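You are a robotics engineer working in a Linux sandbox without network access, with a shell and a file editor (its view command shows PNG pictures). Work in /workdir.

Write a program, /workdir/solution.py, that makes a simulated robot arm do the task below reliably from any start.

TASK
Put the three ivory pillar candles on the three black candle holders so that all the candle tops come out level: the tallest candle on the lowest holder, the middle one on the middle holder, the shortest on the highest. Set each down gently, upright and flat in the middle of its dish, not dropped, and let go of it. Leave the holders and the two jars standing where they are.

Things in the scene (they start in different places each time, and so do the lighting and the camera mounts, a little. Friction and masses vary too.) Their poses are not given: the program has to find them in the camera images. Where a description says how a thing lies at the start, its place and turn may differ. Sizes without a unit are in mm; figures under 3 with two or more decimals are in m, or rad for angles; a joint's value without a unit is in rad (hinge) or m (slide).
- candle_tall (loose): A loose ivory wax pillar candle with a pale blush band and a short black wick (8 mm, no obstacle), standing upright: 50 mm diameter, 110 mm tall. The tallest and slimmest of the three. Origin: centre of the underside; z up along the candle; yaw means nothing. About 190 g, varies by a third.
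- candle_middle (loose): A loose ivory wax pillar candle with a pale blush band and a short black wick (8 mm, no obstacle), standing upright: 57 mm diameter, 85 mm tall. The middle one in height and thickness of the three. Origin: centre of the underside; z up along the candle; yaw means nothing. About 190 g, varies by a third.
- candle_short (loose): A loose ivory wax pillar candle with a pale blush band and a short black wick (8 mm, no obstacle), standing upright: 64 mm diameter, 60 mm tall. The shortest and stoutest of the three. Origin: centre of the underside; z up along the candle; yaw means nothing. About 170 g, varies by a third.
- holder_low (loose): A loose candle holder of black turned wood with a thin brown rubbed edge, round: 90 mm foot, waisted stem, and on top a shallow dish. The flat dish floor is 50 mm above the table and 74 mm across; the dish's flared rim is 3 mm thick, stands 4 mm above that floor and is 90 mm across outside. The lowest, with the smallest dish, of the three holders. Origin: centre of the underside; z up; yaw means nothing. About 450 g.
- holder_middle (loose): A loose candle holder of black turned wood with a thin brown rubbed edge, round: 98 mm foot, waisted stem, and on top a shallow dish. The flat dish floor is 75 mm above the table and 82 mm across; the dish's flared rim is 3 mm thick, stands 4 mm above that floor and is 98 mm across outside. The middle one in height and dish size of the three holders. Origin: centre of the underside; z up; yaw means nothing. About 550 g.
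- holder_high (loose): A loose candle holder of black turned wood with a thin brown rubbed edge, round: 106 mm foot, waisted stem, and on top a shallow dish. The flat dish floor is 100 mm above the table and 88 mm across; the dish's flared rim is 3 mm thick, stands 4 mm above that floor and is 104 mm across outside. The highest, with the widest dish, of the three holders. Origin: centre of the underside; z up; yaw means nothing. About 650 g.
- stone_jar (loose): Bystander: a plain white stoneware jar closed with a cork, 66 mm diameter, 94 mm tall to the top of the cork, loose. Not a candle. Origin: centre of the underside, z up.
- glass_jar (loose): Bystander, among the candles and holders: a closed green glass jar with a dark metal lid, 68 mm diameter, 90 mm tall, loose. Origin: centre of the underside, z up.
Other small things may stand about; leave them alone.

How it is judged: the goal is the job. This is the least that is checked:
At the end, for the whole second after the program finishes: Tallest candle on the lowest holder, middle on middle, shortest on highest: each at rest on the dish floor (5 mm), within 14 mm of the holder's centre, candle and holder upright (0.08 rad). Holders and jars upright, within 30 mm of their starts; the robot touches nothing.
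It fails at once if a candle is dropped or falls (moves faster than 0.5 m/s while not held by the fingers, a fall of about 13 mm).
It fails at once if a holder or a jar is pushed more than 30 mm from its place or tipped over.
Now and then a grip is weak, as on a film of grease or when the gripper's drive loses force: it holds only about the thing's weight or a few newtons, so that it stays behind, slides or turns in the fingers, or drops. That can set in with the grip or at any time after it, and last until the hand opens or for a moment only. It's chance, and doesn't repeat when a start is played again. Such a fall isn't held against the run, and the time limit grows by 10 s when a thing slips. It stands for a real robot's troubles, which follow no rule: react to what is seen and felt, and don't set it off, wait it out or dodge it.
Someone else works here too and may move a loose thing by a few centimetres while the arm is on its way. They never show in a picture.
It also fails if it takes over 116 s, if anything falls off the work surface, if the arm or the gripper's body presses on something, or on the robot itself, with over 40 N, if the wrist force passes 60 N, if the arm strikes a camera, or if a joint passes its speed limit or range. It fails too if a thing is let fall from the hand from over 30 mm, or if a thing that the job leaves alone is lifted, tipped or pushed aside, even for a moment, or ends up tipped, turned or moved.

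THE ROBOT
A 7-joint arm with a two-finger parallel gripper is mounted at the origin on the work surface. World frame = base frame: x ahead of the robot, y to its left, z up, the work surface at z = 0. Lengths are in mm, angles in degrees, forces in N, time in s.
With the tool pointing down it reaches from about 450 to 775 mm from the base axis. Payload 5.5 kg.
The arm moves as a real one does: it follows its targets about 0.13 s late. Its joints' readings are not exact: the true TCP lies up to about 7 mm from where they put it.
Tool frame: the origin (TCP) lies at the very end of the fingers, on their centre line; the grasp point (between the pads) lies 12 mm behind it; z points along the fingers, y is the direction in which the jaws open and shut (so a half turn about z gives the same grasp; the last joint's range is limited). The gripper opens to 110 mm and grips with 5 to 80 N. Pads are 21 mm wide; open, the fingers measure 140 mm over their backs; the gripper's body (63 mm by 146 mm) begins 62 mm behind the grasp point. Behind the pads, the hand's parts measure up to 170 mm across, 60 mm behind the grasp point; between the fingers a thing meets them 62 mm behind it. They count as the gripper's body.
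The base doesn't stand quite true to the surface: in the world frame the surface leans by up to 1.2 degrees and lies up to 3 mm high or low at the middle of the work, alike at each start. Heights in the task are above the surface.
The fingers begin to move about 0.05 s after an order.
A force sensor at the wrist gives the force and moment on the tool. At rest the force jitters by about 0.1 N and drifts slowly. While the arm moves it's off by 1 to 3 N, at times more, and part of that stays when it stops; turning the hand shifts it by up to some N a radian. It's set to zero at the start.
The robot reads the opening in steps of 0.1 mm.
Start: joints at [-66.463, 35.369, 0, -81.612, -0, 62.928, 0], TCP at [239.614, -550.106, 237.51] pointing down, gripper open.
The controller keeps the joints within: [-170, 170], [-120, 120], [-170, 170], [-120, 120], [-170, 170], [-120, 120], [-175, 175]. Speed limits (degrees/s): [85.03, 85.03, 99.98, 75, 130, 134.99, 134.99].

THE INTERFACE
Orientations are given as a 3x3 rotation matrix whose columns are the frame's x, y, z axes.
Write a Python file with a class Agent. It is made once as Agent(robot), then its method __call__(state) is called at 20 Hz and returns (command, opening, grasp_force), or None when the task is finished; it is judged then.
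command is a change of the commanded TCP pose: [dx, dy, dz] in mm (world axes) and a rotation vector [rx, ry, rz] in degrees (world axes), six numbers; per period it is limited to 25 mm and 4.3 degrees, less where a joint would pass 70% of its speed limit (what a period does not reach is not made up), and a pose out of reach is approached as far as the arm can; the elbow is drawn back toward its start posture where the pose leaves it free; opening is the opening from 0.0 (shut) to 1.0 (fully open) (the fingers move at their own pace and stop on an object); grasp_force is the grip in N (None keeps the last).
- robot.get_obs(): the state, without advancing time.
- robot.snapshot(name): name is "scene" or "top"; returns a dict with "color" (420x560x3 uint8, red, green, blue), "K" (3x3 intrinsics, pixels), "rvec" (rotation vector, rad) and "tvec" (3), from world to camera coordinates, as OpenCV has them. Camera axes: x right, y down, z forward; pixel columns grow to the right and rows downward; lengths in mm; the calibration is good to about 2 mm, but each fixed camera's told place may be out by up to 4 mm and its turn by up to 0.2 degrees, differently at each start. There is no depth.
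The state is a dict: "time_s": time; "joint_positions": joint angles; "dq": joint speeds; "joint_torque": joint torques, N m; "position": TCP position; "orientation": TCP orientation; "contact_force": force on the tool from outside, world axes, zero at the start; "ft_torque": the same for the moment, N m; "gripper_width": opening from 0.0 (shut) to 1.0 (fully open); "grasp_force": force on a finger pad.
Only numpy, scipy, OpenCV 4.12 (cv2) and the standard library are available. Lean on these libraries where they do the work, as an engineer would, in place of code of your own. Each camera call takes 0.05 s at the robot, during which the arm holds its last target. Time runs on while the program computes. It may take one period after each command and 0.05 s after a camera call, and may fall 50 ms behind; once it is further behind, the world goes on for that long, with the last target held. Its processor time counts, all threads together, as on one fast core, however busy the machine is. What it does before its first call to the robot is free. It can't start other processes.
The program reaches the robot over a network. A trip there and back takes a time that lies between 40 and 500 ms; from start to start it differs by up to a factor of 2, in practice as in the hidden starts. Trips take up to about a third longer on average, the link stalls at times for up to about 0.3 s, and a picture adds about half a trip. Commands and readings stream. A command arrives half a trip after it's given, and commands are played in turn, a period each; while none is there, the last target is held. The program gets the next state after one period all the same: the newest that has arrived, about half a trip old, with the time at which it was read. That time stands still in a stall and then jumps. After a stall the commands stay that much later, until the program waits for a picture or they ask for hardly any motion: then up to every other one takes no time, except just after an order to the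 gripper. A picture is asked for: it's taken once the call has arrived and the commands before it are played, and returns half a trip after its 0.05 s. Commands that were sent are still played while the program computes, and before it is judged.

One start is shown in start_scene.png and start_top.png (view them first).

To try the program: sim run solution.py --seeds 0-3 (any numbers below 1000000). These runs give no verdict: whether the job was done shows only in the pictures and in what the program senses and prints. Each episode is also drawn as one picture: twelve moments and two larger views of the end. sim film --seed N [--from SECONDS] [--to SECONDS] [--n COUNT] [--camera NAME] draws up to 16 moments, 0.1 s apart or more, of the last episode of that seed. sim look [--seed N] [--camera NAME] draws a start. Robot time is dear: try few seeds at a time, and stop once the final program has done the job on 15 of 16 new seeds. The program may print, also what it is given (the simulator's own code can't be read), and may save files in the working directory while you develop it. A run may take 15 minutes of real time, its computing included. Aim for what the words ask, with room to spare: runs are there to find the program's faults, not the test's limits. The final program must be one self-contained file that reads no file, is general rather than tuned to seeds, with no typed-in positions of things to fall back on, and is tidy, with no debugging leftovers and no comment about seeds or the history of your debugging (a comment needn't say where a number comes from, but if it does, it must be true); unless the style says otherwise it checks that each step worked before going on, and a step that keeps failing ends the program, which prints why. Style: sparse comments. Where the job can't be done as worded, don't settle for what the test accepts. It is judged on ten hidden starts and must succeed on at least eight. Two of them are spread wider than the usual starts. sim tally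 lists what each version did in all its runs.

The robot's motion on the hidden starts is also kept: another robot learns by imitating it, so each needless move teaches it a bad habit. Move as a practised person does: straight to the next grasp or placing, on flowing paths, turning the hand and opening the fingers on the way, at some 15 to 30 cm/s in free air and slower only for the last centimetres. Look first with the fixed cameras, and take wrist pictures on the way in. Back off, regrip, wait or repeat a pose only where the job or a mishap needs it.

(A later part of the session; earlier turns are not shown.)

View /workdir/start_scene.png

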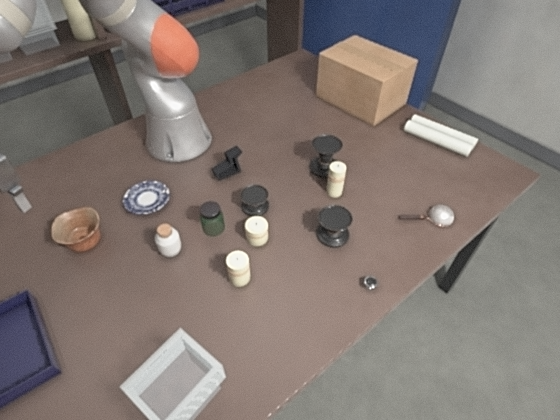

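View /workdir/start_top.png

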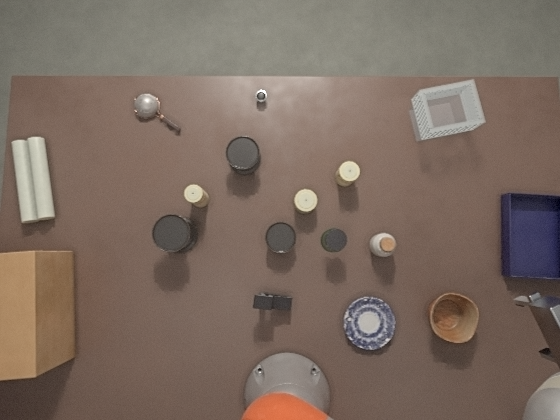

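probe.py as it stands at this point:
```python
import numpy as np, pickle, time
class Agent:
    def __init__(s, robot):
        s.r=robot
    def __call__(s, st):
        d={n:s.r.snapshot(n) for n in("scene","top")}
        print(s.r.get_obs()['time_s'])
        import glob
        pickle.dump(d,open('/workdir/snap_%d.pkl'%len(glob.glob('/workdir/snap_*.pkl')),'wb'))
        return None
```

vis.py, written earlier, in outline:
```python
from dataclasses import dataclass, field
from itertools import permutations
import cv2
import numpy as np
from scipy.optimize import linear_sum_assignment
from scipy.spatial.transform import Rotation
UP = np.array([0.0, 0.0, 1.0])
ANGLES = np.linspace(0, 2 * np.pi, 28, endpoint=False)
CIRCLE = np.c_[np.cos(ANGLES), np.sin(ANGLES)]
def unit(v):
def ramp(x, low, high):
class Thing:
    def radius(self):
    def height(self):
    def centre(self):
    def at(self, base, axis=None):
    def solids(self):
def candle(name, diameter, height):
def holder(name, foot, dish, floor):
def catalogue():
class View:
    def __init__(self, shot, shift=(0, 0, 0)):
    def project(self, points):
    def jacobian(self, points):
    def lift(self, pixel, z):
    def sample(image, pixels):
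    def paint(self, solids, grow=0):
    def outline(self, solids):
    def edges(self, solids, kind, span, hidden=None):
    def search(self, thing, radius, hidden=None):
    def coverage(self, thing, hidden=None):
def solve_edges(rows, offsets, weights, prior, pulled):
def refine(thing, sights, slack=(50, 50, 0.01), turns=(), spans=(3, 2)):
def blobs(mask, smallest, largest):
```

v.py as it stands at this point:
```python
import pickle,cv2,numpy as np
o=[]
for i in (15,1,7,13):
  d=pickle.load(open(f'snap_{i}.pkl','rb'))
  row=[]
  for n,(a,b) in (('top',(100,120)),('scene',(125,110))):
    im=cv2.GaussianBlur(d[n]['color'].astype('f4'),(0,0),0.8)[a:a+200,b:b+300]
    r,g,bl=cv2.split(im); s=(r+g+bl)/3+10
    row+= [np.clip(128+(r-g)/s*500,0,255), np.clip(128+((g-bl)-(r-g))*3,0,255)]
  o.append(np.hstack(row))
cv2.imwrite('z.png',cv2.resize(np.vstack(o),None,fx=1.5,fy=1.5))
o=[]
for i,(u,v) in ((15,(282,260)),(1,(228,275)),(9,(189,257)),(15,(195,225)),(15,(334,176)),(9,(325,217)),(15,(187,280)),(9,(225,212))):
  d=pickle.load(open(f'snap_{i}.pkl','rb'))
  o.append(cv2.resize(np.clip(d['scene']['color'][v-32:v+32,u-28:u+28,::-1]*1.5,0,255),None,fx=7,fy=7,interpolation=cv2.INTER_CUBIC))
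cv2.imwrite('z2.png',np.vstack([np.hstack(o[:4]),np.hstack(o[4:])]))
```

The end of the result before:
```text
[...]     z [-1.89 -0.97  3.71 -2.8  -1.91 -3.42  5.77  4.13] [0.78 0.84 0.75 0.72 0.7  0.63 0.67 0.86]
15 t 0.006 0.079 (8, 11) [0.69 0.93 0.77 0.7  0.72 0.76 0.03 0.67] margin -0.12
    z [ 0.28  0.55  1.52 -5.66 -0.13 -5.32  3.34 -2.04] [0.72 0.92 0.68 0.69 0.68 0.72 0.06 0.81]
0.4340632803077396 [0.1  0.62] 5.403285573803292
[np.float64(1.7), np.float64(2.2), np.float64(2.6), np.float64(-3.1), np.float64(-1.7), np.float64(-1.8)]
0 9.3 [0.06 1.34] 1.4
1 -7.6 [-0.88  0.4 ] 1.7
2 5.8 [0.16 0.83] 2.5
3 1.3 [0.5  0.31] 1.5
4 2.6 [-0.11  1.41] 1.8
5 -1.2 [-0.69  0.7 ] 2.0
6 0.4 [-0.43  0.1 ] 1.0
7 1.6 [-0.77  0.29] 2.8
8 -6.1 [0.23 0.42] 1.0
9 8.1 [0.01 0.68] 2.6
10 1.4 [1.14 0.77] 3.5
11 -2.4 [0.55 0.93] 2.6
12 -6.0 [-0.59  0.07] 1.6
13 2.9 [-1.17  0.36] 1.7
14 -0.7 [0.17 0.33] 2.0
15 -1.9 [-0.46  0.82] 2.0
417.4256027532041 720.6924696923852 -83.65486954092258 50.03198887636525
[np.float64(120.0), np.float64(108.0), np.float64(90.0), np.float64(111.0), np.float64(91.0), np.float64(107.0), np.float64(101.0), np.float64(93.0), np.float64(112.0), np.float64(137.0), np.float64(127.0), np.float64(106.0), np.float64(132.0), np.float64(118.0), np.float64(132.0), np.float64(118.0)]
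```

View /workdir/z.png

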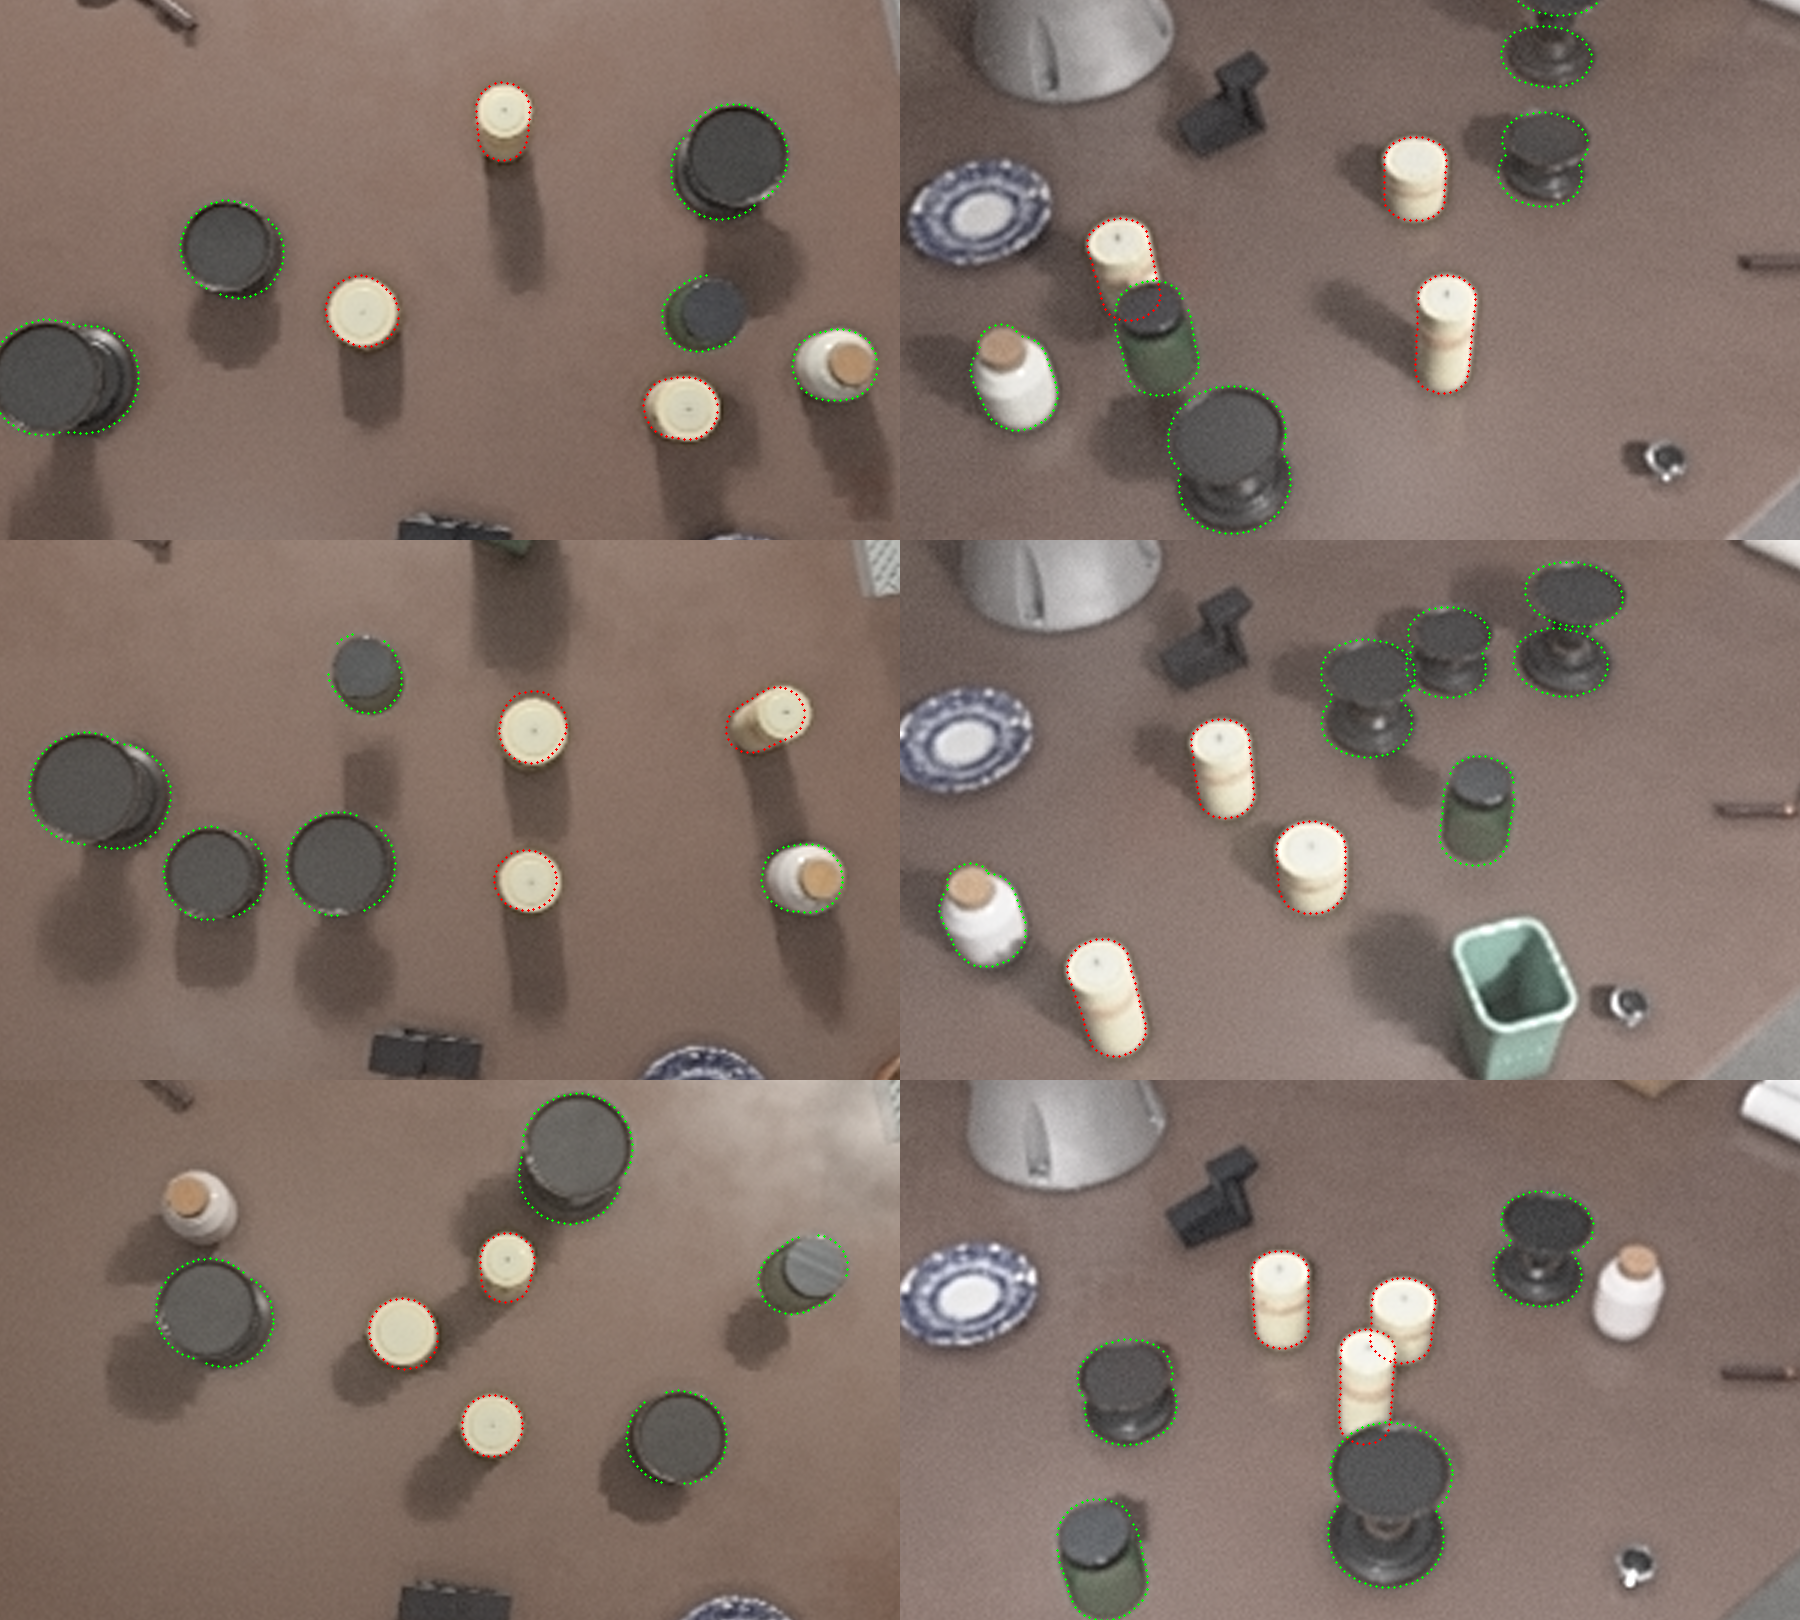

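```bash
cd /workdir; cat > mot.py <<'E'


PERIOD = 0.05
FULL_OPENING = 110.0
JOINT_SPEEDS = np.radians([85, 85, 100, 75, 130, 135, 135])
JOINT_RANGES = np.radians([170, 120, 170, 120, 170, 120, 175])
SHOULDER, UPPER_ARM, FOREARM, HAND = 360.0, 420.0, 400.0, 283.5


def joints(positions, rotations):
    """Joint angles for TCP poses, with the elbow up as at the start."""
    wrist = positions - HAND * rotations[..., 2] - SHOULDER * UP
    out, span = np.hypot(wrist[:, 0], wrist[:, 1]), np.linalg.norm(wrist, axis=1)
    bend = np.arccos(np.clip((span ** 2 - UPPER_ARM ** 2 - FOREARM ** 2) / (2 * UPPER_ARM * FOREARM), -1, 1))
    swing = np.arctan2(wrist[:, 1], wrist[:, 0])
    lean = np.arctan2(out, wrist[:, 2]) - np.arctan2(FOREARM * np.sin(bend), UPPER_ARM + FOREARM * np.cos(bend))
    m = Rotation.from_euler("ZY", np.c_[swing, lean + bend]).as_matrix().transpose(0, 2, 1) @ rotations
    return np.c_[swing, lean, 0 * lean, -bend, np.arctan2(m[:, 1, 2], m[:, 0, 2]),
                 np.arccos(np.clip(m[:, 2, 2], -1, 1)), np.arctan2(m[:, 2, 1], -m[:, 2, 0])]


def pointing_down(jaw):
    """The tool orientation whose jaws move along the given compass angle."""
    y = np.array([np.cos(jaw), np.sin(jaw), 0])
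    return np.c_[np.cross(y, -UP), y, -UP]


def segment(a, b):
    return np.linspace(a, b, int(np.linalg.norm(b - a) / 2) + 3)


def timed(points, rotations, speed, end_speed=0.0, accel=700.0):
    """Resample a dense path once a period, within the speed, acceleration and joint speed limits."""
    length = np.linalg.norm(np.diff(points, axis=0), axis=1)
    turn = (rotations[1:] * rotations[:-1].inv()).magnitude()
    q = np.unwrap(joints(points, rotations.as_matrix()), axis=0)
    least = np.max([length / speed, turn / np.radians(75), (np.abs(np.diff(q, axis=0)) / JOINT_SPEEDS).max(1) / 0.6], axis=0)
    ds = np.hypot(length, 100 * turn) + 1e-6
    limit = ds / (least + 1e-9)
    v = np.r_[0, np.minimum(limit[1:], limit[:-1]), end_speed]
    for i in range(len(ds)):
        v[i + 1] = min(v[i + 1], (v[i] ** 2 + 2 * accel * ds[i]) ** 0.5)
    for i in reversed(range(len(ds))):
        v[i] = min(v[i], (v[i + 1] ** 2 + 2 * accel * ds[i]) ** 0.5)
    t = np.r_[0, np.cumsum(2 * ds / (v[1:] + v[:-1]))]
    ticks = np.linspace(0, t[-1], int(np.ceil(t[-1] / PERIOD)) + 1)[1:]
    return zip(np.column_stack([np.interp(ticks, t, c) for c in points.T]), Slerp(t, rotations)(ticks).as_matrix())
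E
cat > pr.py <<'E'
import pickle
from scipy.spatial.transform import Slerp
class Agent:
    def __init__(s,robot):
        s.r=robot; s.g=None; s.log=[]; s.pics=[]; s.o=1.0; s.f=30
    def __call__(s,st):
        s.st=st
        if s.g is None:
            s.p=st['position'].copy(); s.R=st['orientation'].copy(); s.g=s.run()
        c=next(s.g,None)
        s.log.append((dict(st),s.p.copy(),s.o))
        if c is None: pickle.dump((s.log,s.pics),open('/workdir/pr.pkl','wb'))
        return c
    def step(s,p,R):
        c=np.r_[p-s.p,Rotation.from_matrix(R@s.R.T).as_rotvec(degrees=True)]; s.p,s.R=p,R
        return c,s.o,s.f
    def go(s,p,R,v=250):
        pts=np.linspace(s.p,p,100)
        for a,b in timed(pts,Slerp([0,1],Rotation.from_matrix([s.R,R]))(np.linspace(0,1,100)),v): yield s.step(a,b)
    def wait(s,n):
        for _ in range(n): yield s.step(s.p,s.R)
    def pic(s):
        s.pics.append(({n:s.r.snapshot(n) for n in('scene','top')},s.r.get_obs()))
    def run(s):
        s.pic()
        top,scene=View(s.pics[0][0]['top']),View(s.pics[0][0]['scene'])
        things,sc,fits=survey(top,scene)
        I,J=linear_sum_assignment(-sc)
        c=fits[1,J[1]][0].base; print(c, fits[1,J[1]][1].base)
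        a=np.arctan2(*(scene.eye-c)[[1,0]])+np.pi/2
        yield from s.go(c+[0,0,220],pointing_down(a))
        yield from s.go(c+[0,0,125],pointing_down(a))
        for d in (0,.5,1,1.57):
            yield from s.go(s.p,pointing_down(a+d)); yield from s.wait(8); s.pic()
        s.o=0.8
        yield from s.go(s.p,pointing_down(a)); yield from s.wait(8); s.pic()
        yield from s.go(c+[0,0,40],s.R,120); yield from s.wait(8); s.pic()
        s.o=0; yield from s.wait(25); s.pic()
        yield from s.go(c+[0,0,180],s.R); yield from s.wait(15); s.pic()
        yield from s.go(c+[0,0,46],s.R); yield from s.wait(8)
        f=s.st['contact_force'][2]
        for k in range(25):
            if s.st['contact_force'][2]-f>4: break
            yield s.step(s.p-[0,0,.5],s.R)
        yield from s.wait(15)
        s.o=.8; yield from s.wait(15)
        yield from s.go(c+[0,0,180],s.R); yield from s.wait(5)
E
cat vis.py mot.py pr.py > probe.py; sim run probe.py --seeds 3; cat > v.py <<'E'
import pickle,cv2,numpy as np
np.set_printoptions(precision=1,suppress=True,linewidth=200)
log,pics=pickle.load(open('pr.pkl','rb'))
for i,(st,p,o) in enumerate(log):
  if i%3==0 or i>215: print(i,'%.2f'%st['time_s'],p,st['position']-p,st['contact_force'],o,'%.1f %.1f'%(st['gripper_width']*110,st['grasp_force']))
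from vis import *
o=[]
for d,st in pics[1:]:
  v=View(d['scene']); u=v.project(st['position']).round().astype(int)
  o.append(cv2.resize(d['scene']['color'][u[1]-80:u[1]+40,u[0]-55:u[0]+55,::-1],None,fx=4,fy=4,interpolation=cv2.INTER_CUBIC))
cv2.imwrite('z.png',np.vstack([np.hstack(o[:4]),np.hstack(o[4:8])]))
cv2.imwrite('z2.png',np.vstack([np.hstack([pics[k][0][n]['color'][...,::-1] for n in('scene','top')]) for k in (1,8)]))
E
python3 v.py
```

View /workdir/z.png

View /workdir/z2.png

```text
seed 3: ran (21.62 s, 0.16 s of it while the program computed)
  peaks (forces smoothed over 0.04 s; joint_speed as a share of its limit): {'wrist_N': 36.18, 'joint_speed': 0.5}; upsets: ['candle_tall was moved 25 mm at 2.6 s']
  printed:
    [ 6.74392302e+02 -2.17120784e+02 -3.80743785e-07] [ 6.73908853e+02 -2.14520887e+02 -1.20543820e-06]
seed 3 drawn, picture: /workdir/pics/film_17_3.png
1 run
0 0.00 [ 241.3 -548.8  237.4] [-1.7 -1.3  0.1] [0. 0. 0.] 1.0 110.0 0.0
3 0.54 [ 250.3 -541.9  237.1] [-10.4  -7.9   0.4] [-0.9 -0.3  0.3] 1.0 110.0 0.0
6 0.69 [ 272.2 -525.2  236.2] [-27.2 -20.8   1.1] [-1.  -0.7  0.1] 1.0 110.0 0.0
9 0.84 [ 301.3 -502.9  235. ] [-40.7 -31.3   1.6] [-1.5  1.7 -1.6] 1.0 110.0 0.0
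12 0.99 [ 330.5 -480.5  233.9] [-43.8 -33.8   1.8] [-0.1  0.7 -0.4] 1.0 110.0 0.0
15 1.14 [ 359.7 -458.2  232.7] [-44.6 -34.4   1.8] [-0.2  0.1 -1.3] 1.0 110.0 0.0
18 1.29 [ 388.9 -435.8  231.5] [-45.6 -35.2   1.9] [-0.3 -0.2 -0.2] 1.0 110.0 0.0
21 1.44 [ 418.1 -413.4  230.3] [-45.7 -35.3   1.9] [1.6 0.3 1. ] 1.0 110.0 0.0
24 1.59 [ 447.3 -391.1  229.1] [-45.7 -35.3   1.9] [-1.1 -2.1  1.9] 1.0 110.0 0.0
27 1.74 [ 476.5 -368.7  228. ] [-45.7 -35.3   1.9] [ 1.6 -2.2  1.6] 1.0 110.0 0.0
30 1.88 [ 505.7 -346.3  226.8] [-47.3 -36.6   1.9] [-0.5 -1.6 -2.6] 1.0 110.0 0.0
33 2.03 [ 534.9 -324.   225.6] [-47.3 -36.6   1.9] [-2.6  0.8  1. ] 1.0 110.0 0.0
36 2.18 [ 564.1 -301.6  224.4] [-47.3 -36.6   1.9] [-0.7 -0.1 -0.9] 1.0 110.0 0.0
39 2.34 [ 593.3 -279.2  223.3] [-45.7 -35.3   1.9] [ 0.6  0.9 -0.8] 1.0 110.0 0.0
42 2.49 [ 622.5 -256.9  222.1] [-45.7 -35.4   1.9] [-1.4 -1.6 -1.1] 1.0 110.0 0.0
45 2.64 [ 650.4 -235.5  221. ] [-44.4 -34.4   1.9] [ 2.4  1.9 -2.9] 1.0 110.0 0.0
48 2.79 [ 668.2 -221.8  220.2] [-33.2 -25.8   1.4] [ 0.2 -0.6  0.2] 1.0 110.0 0.0
51 2.94 [ 674.4 -217.1  220. ] [-15.8 -12.2   0.6] [-0.3  0.4 -1.3] 1.0 110.0 0.0
54 3.09 [ 674.4 -217.1  212.4] [-3.7 -2.7  7.7] [-1.9  0.2 -0.5] 1.0 110.0 0.0
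57 3.23 [ 674.4 -217.1  189.6] [-0.3 -0.2 28.3] [-0.1 -0.3  1.2] 1.0 110.0 0.0
60 3.39 [ 674.4 -217.1  155.4] [ 0.2 -0.1 47.7] [-1.2 -1.2  1.2] 1.0 110.0 0.0
63 3.54 [ 674.4 -217.1  132.6] [ 0.3 -0.1 41.8] [-1.4  1.6  0.1] 1.0 110.0 0.0
66 3.69 [ 674.4 -217.1  125. ] [-0.   0.  19.9] [ 0.4  0.6 -0.8] 1.0 110.0 0.0
69 3.84 [ 674.4 -217.1  125. ] [-0.2  0.1  3.8] [-0.2  0.1 -1.4] 1.0 110.0 0.0
72 3.99 [ 674.4 -217.1  125. ] [-0.1  0.   0.3] [-0.3  0.1 -0.2] 1.0 110.0 0.0
75 4.14 [ 674.4 -217.1  125. ] [-0.  0.  0.] [-0.4  0.2  0. ] 1.0 110.0 0.0
78 4.57 [ 674.4 -217.1  125. ] [0. 0. 0.] [-0.5  0.4  0.2] 1.0 110.0 0.0
81 4.72 [ 674.4 -217.1  125. ] [-0.  0. -0.] [-0.3  0.8 -0.4] 1.0 110.0 0.0
84 4.87 [ 674.4 -217.1  125. ] [-0.  0. -0.] [-0.8  1.4 -0.7] 1.0 110.0 0.0
87 5.02 [ 674.4 -217.1  125. ] [-0.  0. -0.] [ 0.2  0.2 -0.7] 1.0 110.0 0.0
90 5.16 [ 674.4 -217.1  125. ] [-0. -0. -0.] [-0.3 -0.4  0.1] 1.0 110.0 0.0
93 5.32 [ 674.4 -217.1  125. ] [-0. -0. -0.] [-0.7 -0.1  0.1] 1.0 110.0 0.0
96 5.46 [ 674.4 -217.1  125. ] [-0. -0.  0.] [-0.8  0.1  0. ] 1.0 110.0 0.0
99 5.87 [ 674.4 -217.1  125. ] [-0.  0. -0.] [-0.8  0.3 -0. ] 1.0 110.0 0.0
102 6.03 [ 674.4 -217.1  125. ] [-0.  0.  0.] [-1.5 -0.2 -0.4] 1.0 110.0 0.0
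105 6.17 [ 674.4 -217.1  125. ] [-0.  0. -0.] [-1.5 -1.4  0.1] 1.0 110.0 0.0
108 6.33 [ 674.4 -217.1  125. ] [-0. -0. -0.] [-1.9  0.1 -0.2] 1.0 110.0 0.0
111 6.47 [ 674.4 -217.1  125. ] [ 0.  0. -0.] [-1.1 -0.3  0.1] 1.0 110.0 0.0
114 6.62 [ 674.4 -217.1  125. ] [-0. -0. -0.] [-1.1  0.2  0.1] 1.0 110.0 0.0
117 7.06 [ 674.4 -217.1  125. ] [0.  0.1 0. ] [-1.   0.   0.1] 1.0 110.0 0.0
120 7.21 [ 674.4 -217.1  125. ] [-0. -0.  0.] [-1.   0.1 -0.1] 1.0 110.0 0.0
123 7.32 [ 674.4 -217.1  125. ] [-0.  0.  0.] [-1.5 -0.4  0. ] 1.0 110.0 0.0
126 7.51 [ 674.4 -217.1  125. ] [-0. -0. -0.] [-0.2 -0.3 -0.4] 1.0 110.0 0.0
129 7.66 [ 674.4 -217.1  125. ] [-0.  0. -0.] [-2.2 -1.3 -0.4] 1.0 110.0 0.0
132 7.81 [ 674.4 -217.1  125. ] [-0. -0. -0.] [-1.7 -2.2  0.4] 1.0 110.0 0.0
135 7.95 [ 674.4 -217.1  125. ] [-0. -0. -0.] [-1.4 -0.4  0.3] 1.0 110.0 0.0
138 8.45 [ 674.4 -217.1  125. ] [0.  0.1 0. ] [-1.2 -0.5 -0.1] 0.8 110.0 0.0
141 8.59 [ 674.4 -217.1  125. ] [-0. -0. -0.] [-1.  -0.4  0.1] 0.8 94.4 0.0
144 8.75 [ 674.4 -217.1  125. ] [-0. -0. -0.] [-1.4 -0.2 -0.7] 0.8 88.2 0.0
147 8.90 [ 674.4 -217.1  125. ] [-0.   0.  -0.1] [-0.5 -1.4 -0.8] 0.8 88.0 0.0
150 9.05 [ 674.4 -217.1  125. ] [-0.   0.  -0.1] [-0.3  1.1 -0.7] 0.8 88.0 0.0
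153 9.19 [ 674.4 -217.1  125. ] [-0.   0.  -0.1] [-0.7 -0.2  0.7] 0.8 88.0 0.0
156 9.35 [ 674.4 -217.1  125. ] [-0.  0. -0.] [-1.4 -0.1  0.2] 0.8 88.0 0.0
159 9.50 [ 674.4 -217.1  125. ] [-0.  0. -0.] [ 0.  -1.5  1.3] 0.8 88.0 0.0
162 9.65 [ 674.4 -217.1  125. ] [-0.  0. -0.] [-1.4 -0.1  0.3] 0.8 88.0 0.0
165 9.80 [ 674.4 -217.1  125. ] [-0.  0. -0.] [-1.2  0.7  0.5] 0.8 88.0 0.0
168 9.95 [ 674.4 -217.1  125. ] [ 0.  0. -0.] [-0.4 -0.   0.2] 0.8 88.0 0.0
171 10.10 [ 674.4 -217.1  125. ] [ 0.  0. -0.] [-0.3  0.3 -0.1] 0.8 88.0 0.0
174 10.53 [ 674.4 -217.1  121.7] [-0.  -0.   3.4] [-0.6  0.2 -0.1] 0.8 88.0 0.0
177 10.68 [ 674.4 -217.1  106. ] [ 0.1 -0.  17.9] [-0.9  0.1 -0. ] 0.8 88.0 0.0
180 10.82 [ 674.4 -217.1   88.4] [ 0.2 -0.1 25.8] [-1.2  1.4  0.7] 0.8 88.0 0.0
183 10.97 [ 674.4 -217.1   70.8] [ 0.1 -0.  26.6] [ 0.3 -0.   0.2] 0.8 88.0 0.0
186 11.08 [ 674.4 -217.1   53.2] [ 0.  -0.  31.5] [-0.7  1.1 -1.3] 0.8 88.0 0.0
189 11.28 [ 674.4 -217.1   40.8] [-0.1  0.  25.3] [-0.7  0.4  0.3] 0.8 88.0 0.0
192 11.43 [ 674.4 -217.1   40. ] [ 0.1 -0.  12.4] [-0.2  0.1 -0.4] 0.8 88.0 0.0
195 11.57 [ 674.4 -217.1   40. ] [-0.2  0.1  1.8] [-0.8  0.5 -0.9] 0.8 88.0 0.0
198 11.72 [ 674.4 -217.1   40. ] [-0.1  0.   0.1] [-0.5  0.2 -0.1] 0.8 88.0 0.0
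201 12.21 [ 674.4 -217.1   40. ] [-0. -0. -0.] [-0.6  0.2  0. ] 0 88.0 0.0
204 12.36 [ 674.4 -217.1   40. ] [-0. -0.  0.] [-0.8  0.3 -0.3] 0 56.3 30.0
207 12.51 [ 674.4 -217.1   40. ] [-0. -0. -0.] [-0.8  0.  -0.1] 0 56.3 30.0
210 12.65 [ 674.4 -217.1   40. ] [-0. -0. -0.] [-0.7 -0.1 -0.2] 0 56.3 30.0
213 12.80 [ 674.4 -217.1   40. ] [-0. -0. -0.] [-0.6 -0.  -0.1] 0 56.3 30.0
216 12.96 [ 674.4 -217.1   40. ] [-0. -0. -0.] [-0.7 -0.  -0. ] 0 56.3 30.0
217 12.99 [ 674.4 -217.1   40. ] [-0. -0. -0.] [-0.7 -0.  -0.1] 0 56.3 30.0
218 13.06 [ 674.4 -217.1   40. ] [-0. -0.  0.] [-0.7 -0.1 -0.1] 0 56.3 30.0
219 13.11 [ 674.4 -217.1   40. ] [-0. -0. -0.] [-0.7 -0.1 -0. ] 0 56.3 30.0
220 13.16 [ 674.4 -217.1   40. ] [-0. -0. -0.] [-0.8 -0.  -0.1] 0 56.3 30.0
221 13.20 [ 674.4 -217.1   40. ] [-0. -0. -0.] [-0.8 -0.   0.1] 0 56.3 30.0
222 13.25 [ 674.4 -217.1   40. ] [-0. -0. -0.] [-0.7 -0.  -0. ] 0 56.3 30.0
223 13.31 [ 674.4 -217.1   40. ] [-0. -0.  0.] [-0.8  0.1  0. ] 0 56.3 30.0
224 13.35 [ 674.4 -217.1   41.1] [-0.  -0.  -1.1] [-0.7 -0.1  0.2] 0 56.3 30.0
225 13.68 [ 674.4 -217.1   43.3] [-0.  -0.  -3.3] [-0.7 -0.2  0. ] 0 56.3 30.0
226 13.73 [ 674.4 -217.1   47.4] [-0.  -0.  -7.3] [-0.7 -0.3 -0.1] 0 56.3 30.0
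227 13.78 [ 674.4 -217.1   53.1] [ -0.1   0.  -12.9] [-0.6 -0.1 -2.6] 0 56.3 29.9
228 13.82 [ 674.4 -217.1   60.4] [ -0.1   0.1 -19.7] [-0.2 -0.4 -3.1] 0 56.3 29.9
229 13.88 [ 674.4 -217.1   69.4] [ -0.2   0.1 -26.6] [-0.8 -0.7 -3.7] 0 56.3 29.9
230 13.93 [ 674.4 -217.1   80. ] [ -0.2   0.1 -33.9] [-1.2  0.2 -4. ] 0 56.3 29.9
231 13.98 [ 674.4 -217.1   91.9] [ -0.3   0.1 -41. ] [-1.7  0.7 -3.7] 0 56.3 29.9
232 14.03 [ 674.4 -217.1  104. ] [ -0.2   0.1 -46.6] [-2.1  1.5 -3.4] 0 56.3 29.9
233 14.08 [ 674.4 -217.1  116. ] [ -0.2   0.1 -50.6] [-2.9  0.5 -3.2] 0 56.3 29.9
234 14.12 [ 674.4 -217.1  128.1] [ -0.2   0.1 -54.7] [-3.4  1.2 -3.7] 0 56.3 29.9
235 14.18 [ 674.4 -217.1  140. ] [ -0.1   0.  -55.9] [-0.  -0.3 -3.6] 0 56.3 29.9
236 14.23 [ 674.4 -217.1  150.6] [ -0.   0. -53.] [-0.6 -1.1 -3.2] 0 56.3 29.9
237 14.28 [ 674.4 -217.1  159.6] [  0.1  -0.  -50.1] [ 0.4  1.3 -2.5] 0 56.3 29.9
238 14.33 [ 674.4 -217.1  166.9] [  0.1  -0.  -45.5] [ 0.2  0.2 -2.2] 0 56.3 29.9
239 14.38 [ 674.4 -217.1  172.6] [  0.1  -0.  -41.4] [-0.   1.  -1.1] 0 56.3 29.9
240 14.43 [ 674.4 -217.1  176.7] [  0.2  -0.1 -32.6] [ 0.2  1.9 -1.3] 0 56.3 29.9
241 14.48 [ 674.4 -217.1  178.9] [  0.2  -0.1 -25.2] [ 0.1  0.6 -2. ] 0 56.3 29.9
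242 14.53 [ 674.4 -217.1  180. ] [  0.2  -0.1 -18.1] [-0.6  0.7 -0.8] 0 56.3 29.9
243 14.58 [ 674.4 -217.1  180. ] [  0.2  -0.  -11.6] [-0.  -0.8 -0.5] 0 56.3 29.9
244 14.63 [ 674.4 -217.1  180. ] [ 0.2 -0.1 -6.7] [-0.4 -0.2 -0.7] 0 56.3 29.9
245 14.68 [ 674.4 -217.1  180. ] [ 0.1 -0.  -3.4] [-0.8 -0.1 -1. ] 0 56.3 29.9
246 14.73 [ 674.4 -217.1  180. ] [ 0.1 -0.  -1.5] [-0.8  0.6 -0.9] 0 56.3 29.9
247 14.78 [ 674.4 -217.1  180. ] [ 0.  -0.  -0.7] [-0.5 -0.  -2.1] 0 56.3 29.9
248 14.83 [ 674.4 -217.1  180. ] [-0.  -0.  -0.3] [-0.8 -0.2 -2.3] 0 56.3 29.9
249 14.88 [ 674.4 -217.1  180. ] [-0.   0.  -0.2] [-0.7  0.1 -2.4] 0 56.3 29.9
250 14.93 [ 674.4 -217.1  180. ] [-0.1  0.  -0.2] [-0.5  0.  -2.5] 0 56.3 29.9
251 14.93 [ 674.4 -217.1  180. ] [-0.1  0.  -0.2] [-0.5  0.  -2.5] 0 56.3 29.9
252 14.93 [ 674.4 -217.1  180. ] [-0.1  0.  -0.2] [-0.5  0.  -2.5] 0 56.3 29.9
253 14.93 [ 674.4 -217.1  180. ] [-0.1  0.  -0.2] [-0.5  0.  -2.5] 0 56.3 29.9
254 14.93 [ 674.4 -217.1  180. ] [-0.1  0.  -0.2] [-0.5  0.  -2.5] 0 56.3 29.9
255 15.18 [ 674.4 -217.1  180. ] [-0.1 -0.  -0.1] [-0.5  0.1 -2.5] 0 56.3 29.9
256 15.23 [ 674.4 -217.1  180. ] [-0.1 -0.  -0.1] [-0.7 -0.  -2.7] 0 56.3 29.9
257 15.28 [ 674.4 -217.1  180. ] [-0.1  0.  -0.1] [-0.5  0.  -2.6] 0 56.3 29.9
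258 15.33 [ 674.4 -217.1  178.9] [-0.   0.1  1. ] [-0.5  0.2 -2.1] 0 56.3 20.4
259 15.85 [ 674.4 -217.1  176.5] [-0.1  0.   3.4] [-0.5  0.1 -2.5] 0 55.9 30.0
260 15.89 [ 674.4 -217.1  172.2] [-0.1  0.   7.6] [-0.4 -0.  -2.5] 0 55.9 30.0
261 15.95 [ 674.4 -217.1  166.2] [-0.   0.  13.5] [-0.3  0.1 -1.8] 0 55.9 30.0
262 16.00 [ 674.4 -217.1  158.5] [ 0.   0.  20.4] [-0.  -0.1 -1.5] 0 55.9 30.0
263 16.05 [ 674.4 -217.1  149. ] [ 0.1  0.  27.9] [-1.1 -0.2 -2.1] 0 55.9 30.0
264 16.10 [ 674.4 -217.1  137.8] [ 0.1 -0.  36. ] [-1.3  0.5 -2.2] 0 55.9 30.0
265 16.15 [ 674.4 -217.1  125.4] [ 0.1 -0.  43.7] [-0.7  0.2 -0.9] 0 55.9 30.0
266 16.20 [ 674.4 -217.1  113. ] [ 0.1 -0.  49.6] [-0.4  0.3 -0.6] 0 55.9 30.0
267 16.25 [ 674.4 -217.1  100.6] [ 0.2 -0.1 53.8] [ 0.2 -0.4  1.3] 0 55.9 30.0
268 16.29 [ 674.4 -217.1   88.2] [ 0.2 -0.1 57.9] [-0.8 -0.4  1. ] 0 55.9 30.0
269 16.35 [ 674.4 -217.1   77. ] [ 0.2 -0.1 56.2] [-0.6 -0.6 -2.2] 0 55.9 30.0
270 16.40 [ 674.4 -217.1   67.5] [ 0.2 -0.1 53.8] [-2.5 -0.8 -1.8] 0 55.9 30.0
271 16.45 [ 674.4 -217.1   59.8] [ 0.2 -0.1 49.4] [-0.7  0.7 -2.6] 0 55.9 30.0
272 16.50 [ 674.4 -217.1   53.8] [ 0.1 -0.  43.2] [-1.5 -0.4 -2.8] 0 55.9 30.0
273 16.55 [ 674.4 -217.1   49.5] [ 0. -0. 36.] [ 0.2 -0.4 -3.6] 0 55.9 30.0
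274 16.60 [ 674.4 -217.1   47.1] [-0.1  0.  28. ] [-1.1  0.9 -3.3] 0 55.9 30.0
275 16.65 [ 674.4 -217.1   46. ] [-0.1  0.  20.2] [-1.3 -0.3 -3. ] 0 55.9 30.0
276 16.70 [ 674.4 -217.1   46. ] [-0.2  0.1 13.1] [-1.  -1.3 -2.7] 0 55.9 30.0
277 16.74 [ 674.4 -217.1   46. ] [-0.2  0.1  8.4] [-0.1 -0.6 -4.4] 0 55.9 30.0
278 16.80 [ 674.4 -217.1   46. ] [-0.3  0.1  3.8] [ 0.   0.7 -4.6] 0 55.9 30.0
279 16.85 [ 674.4 -217.1   46. ] [-0.3  0.1  1.6] [-0.2  0.5 -4.1] 0 55.9 30.0
280 16.90 [ 674.4 -217.1   46. ] [-0.2  0.1  0.6] [-0.7  0.6 -3.1] 0 55.9 30.0
281 16.95 [ 674.4 -217.1   46. ] [-0.2  0.1  0.1] [-0.6  0.5 -2.3] 0 55.9 30.0
282 17.00 [ 674.4 -217.1   46. ] [-0.1  0.  -0. ] [-0.5  0.3 -2.2] 0 55.9 30.0
283 17.05 [ 674.4 -217.1   46. ] [-0.1  0.  -0.1] [-0.5  0.4 -2.1] 0 55.9 30.0
284 17.10 [ 674.4 -217.1   45.5] [-0.1  0.   0.4] [-0.4  0.3 -2.2] 0 55.9 30.0
285 17.15 [ 674.4 -217.1   45. ] [-0.1  0.   0.9] [-0.4  0.2 -2.2] 0 55.9 30.0
286 17.20 [ 674.4 -217.1   44.5] [-0.1  0.   1.4] [-0.4  0.4 -2.1] 0 55.9 30.0
287 17.25 [ 674.4 -217.1   44. ] [-0.1  0.   1.8] [-0.4  0.1 -2.2] 0 55.9 30.0
288 17.30 [ 674.4 -217.1   43.5] [-0.1  0.   2.1] [-0.3  0.1 -2.3] 0 55.9 30.0
289 17.35 [ 674.4 -217.1   43. ] [-0.1  0.   2.2] [-0.3  0.  -2.1] 0 55.9 30.0
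290 17.39 [ 674.4 -217.1   42.5] [-0.1  0.   2.3] [-0.5  0.1 -2.3] 0 55.9 30.0
291 17.45 [ 674.4 -217.1   42. ] [-0.1  0.   2.2] [-0.5  0.1 -2.6] 0 55.9 30.0
292 17.50 [ 674.4 -217.1   41.5] [-0.1  0.   2.2] [-0.6  0.1 -2.5] 0 55.9 30.0
293 17.55 [ 674.4 -217.1   41.5] [ 0.  -0.1  2. ] [-3.4 -0.4 12.2] 0 55.9 30.0
294 17.60 [ 674.4 -217.1   41.5] [ 0.2 -0.1  1.9] [-3.9  0.4 20.4] 0 55.9 30.0
295 17.65 [ 674.4 -217.1   41.5] [ 0.5 -0.2  1.8] [-4.5  0.1 28.6] 0 55.9 30.0
296 17.70 [ 674.4 -217.1   41.5] [ 0.7 -0.3  1.7] [-4.6  0.5 33.9] 0 55.9 30.0
297 17.75 [ 674.4 -217.1   41.5] [ 0.8 -0.3  1.6] [-4.7 -0.5 33.4] 0 55.9 30.0
298 17.80 [ 674.4 -217.1   41.5] [ 0.8 -0.4  1.6] [-5.5  0.3 35.2] 0 55.9 30.0
299 17.85 [ 674.4 -217.1   41.5] [ 0.8 -0.3  1.6] [-5.7  0.4 35.6] 0 55.9 30.0
300 17.90 [ 674.4 -217.1   41.5] [ 0.8 -0.4  1.6] [-5.8  0.2 35.6] 0 55.9 30.0
301 17.95 [ 674.4 -217.1   41.5] [ 0.8 -0.4  1.6] [-5.9  0.4 35.7] 0 55.9 30.0
302 18.00 [ 674.4 -217.1   41.5] [ 0.8 -0.4  1.6] [-5.8  0.3 35.6] 0 55.9 30.0
303 18.05 [ 674.4 -217.1   41.5] [ 0.9 -0.4  1.6] [-5.9  0.3 35.7] 0 55.9 30.0
304 18.10 [ 674.4 -217.1   41.5] [ 0.8 -0.4  1.6] [-5.9  0.3 35.7] 0 55.9 30.0
305 18.15 [ 674.4 -217.1   41.5] [ 0.8 -0.4  1.6] [-5.8  0.3 35.8] 0 55.9 30.0
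306 18.20 [ 674.4 -217.1   41.5] [ 0.9 -0.4  1.6] [-5.8  0.4 35.8] 0 55.9 30.0
307 18.25 [ 674.4 -217.1   41.5] [ 0.8 -0.4  1.6] [-5.8  0.3 35.7] 0 55.9 30.0
308 18.30 [ 674.4 -217.1   41.5] [ 0.8 -0.4  1.6] [-5.8  0.4 35.6] 0.8 55.9 30.0
309 18.35 [ 674.4 -217.1   41.5] [ 0.8 -0.4  1.6] [-5.9  0.4 35.8] 0.8 55.9 30.0
310 18.40 [ 674.4 -217.1   41.5] [ 0.8 -0.4  1.6] [-5.9  0.3 35.8] 0.8 55.9 30.0
311 18.45 [ 674.4 -217.1   41.5] [ 0.6 -0.3  1.1] [-0.1  0.6 -0.8] 0.8 60.7 0.0
312 18.50 [ 674.4 -217.1   41.5] [ 0.1 -0.1  0.3] [-0.2  0.4 -0.4] 0.8 75.3 0.0
313 18.55 [ 674.4 -217.1   41.5] [ 0.  -0.   0.1] [-0.2  0.2 -0.3] 0.8 83.5 0.0
314 18.60 [ 674.4 -217.1   41.5] [-0. -0.  0.] [-0.4  0.2 -0.1] 0.8 86.5 0.0
315 18.65 [ 674.4 -217.1   41.5] [-0. -0.  0.] [-0.3  0.1 -0.1] 0.8 87.4 0.0
316 18.70 [ 674.4 -217.1   41.5] [-0. -0.  0.] [-0.4  0.2 -0.2] 0.8 87.8 0.0
317 18.74 [ 674.4 -217.1   41.5] [-0. -0.  0.] [-0.4  0.1 -0.1] 0.8 87.9 0.0
318 18.80 [ 674.4 -217.1   41.5] [-0. -0.  0.] [-0.4  0.1 -0.1] 0.8 88.0 0.0
319 18.85 [ 674.4 -217.1   41.5] [-0. -0.  0.] [-0.4  0.1 -0.2] 0.8 88.0 0.0
320 18.90 [ 674.4 -217.1   41.5] [-0. -0. -0.] [-0.3  0.1 -0. ] 0.8 88.0 0.0
321 18.95 [ 674.4 -217.1   41.5] [-0. -0. -0.] [-0.4  0.2 -0.1] 0.8 88.0 0.0
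322 19.00 [ 674.4 -217.1   41.5] [-0. -0.  0.] [-0.3  0.1 -0.1] 0.8 88.0 0.0
323 19.05 [ 674.4 -217.1   42.6] [-0.  -0.  -1.1] [-0.4  0.2 -0.1] 0.8 88.0 0.0
324 19.10 [ 674.4 -217.1   44.8] [-0.   0.  -3.3] [-0.3  0.1 -0.1] 0.8 88.0 0.0
325 19.15 [ 674.4 -217.1   48.8] [ 0.   0.  -7.2] [-0.3  0.1 -0.2] 0.8 88.0 0.0
326 19.20 [ 674.4 -217.1   54.4] [ -0.    0.  -12.8] [-0.2  0.  -0.7] 0.8 88.0 0.0
327 19.25 [ 674.4 -217.1   61.6] [ -0.1   0.  -19.3] [-0.3 -0.2 -0.4] 0.8 88.0 0.0
328 19.30 [ 674.4 -217.1   70.5] [ -0.1   0.  -26.5] [ 0.1  0.2 -1.5] 0.8 88.0 0.0
329 19.35 [ 674.4 -217.1   80.9] [ -0.2   0.1 -34. ] [-1.  -0.7 -1.4] 0.8 88.0 0.0
330 19.40 [ 674.4 -217.1   92.8] [ -0.2   0.1 -41.3] [ 0.3 -1.  -2.1] 0.8 88.0 0.0
331 19.45 [ 674.4 -217.1  104.8] [ -0.2   0.1 -47.2] [-1.3  0.2 -2. ] 0.8 88.0 0.0
332 19.49 [ 674.4 -217.1  116.7] [ -0.1   0.1 -52.9] [ 0.6 -0.4 -2.3] 0.8 88.0 0.0
333 19.55 [ 674.4 -217.1  128.7] [ -0.1   0.  -54.2] [ 2.2  0.9 -1.9] 0.8 88.0 0.0
334 19.60 [ 674.4 -217.1  140.6] [ -0.    0.  -55.3] [ 0.2 -0.  -0.1] 0.8 88.0 0.0
335 19.65 [ 674.4 -217.1  151. ] [  0.   -0.  -54.4] [0.4 0.9 0.7] 0.8 88.0 0.0
336 19.70 [ 674.4 -217.1  159.9] [  0.1  -0.  -51.5] [ 1.6  0.4 -0.4] 0.8 88.0 0.0
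337 19.75 [ 674.4 -217.1  167.1] [  0.2  -0.1 -46.8] [-0.1 -0.9  0.9] 0.8 88.0 0.0
338 19.80 [ 674.4 -217.1  172.7] [  0.2  -0.1 -40.7] [ 2.5 -2.1  1.8] 0.8 88.0 0.0
339 19.85 [ 674.4 -217.1  176.7] [  0.2  -0.1 -33.8] [ 1.  -0.8  0. ] 0.8 88.0 0.0
340 19.90 [ 674.4 -217.1  178.9] [  0.3  -0.1 -26.2] [-0.6  0.7  1.5] 0.8 88.0 0.0
341 19.95 [ 674.4 -217.1  180. ] [  0.3  -0.1 -19. ] [-2.4 -0.6  1. ] 0.8 88.0 0.0
342 20.00 [ 674.4 -217.1  180. ] [  0.2  -0.1 -12.3] [-0.9  0.8  1.6] 0.8 88.0 0.0
343 20.05 [ 674.4 -217.1  180. ] [ 0.2 -0.1 -7.2] [-1.   0.7  1.3] 0.8 88.0 0.0
344 20.10 [ 674.4 -217.1  180. ] [ 0.2 -0.1 -3.7] [-0.4 -0.4  0.1] 0.8 88.0 0.0
345 20.15 [ 674.4 -217.1  180. ] [ 0.2 -0.1 -1.6] [-1.  -0.4  0.3] 0.8 88.0 0.0
346 20.19 [ 674.4 -217.1  180. ] [ 0.1 -0.  -0.8] [-0.4 -0.1  0. ] 0.8 88.0 0.0
347 20.24 [ 674.4 -217.1  180. ] [ 0.1 -0.  -0.3] [-0.6  0.1 -0.1] 0.8 88.0 0.0
```

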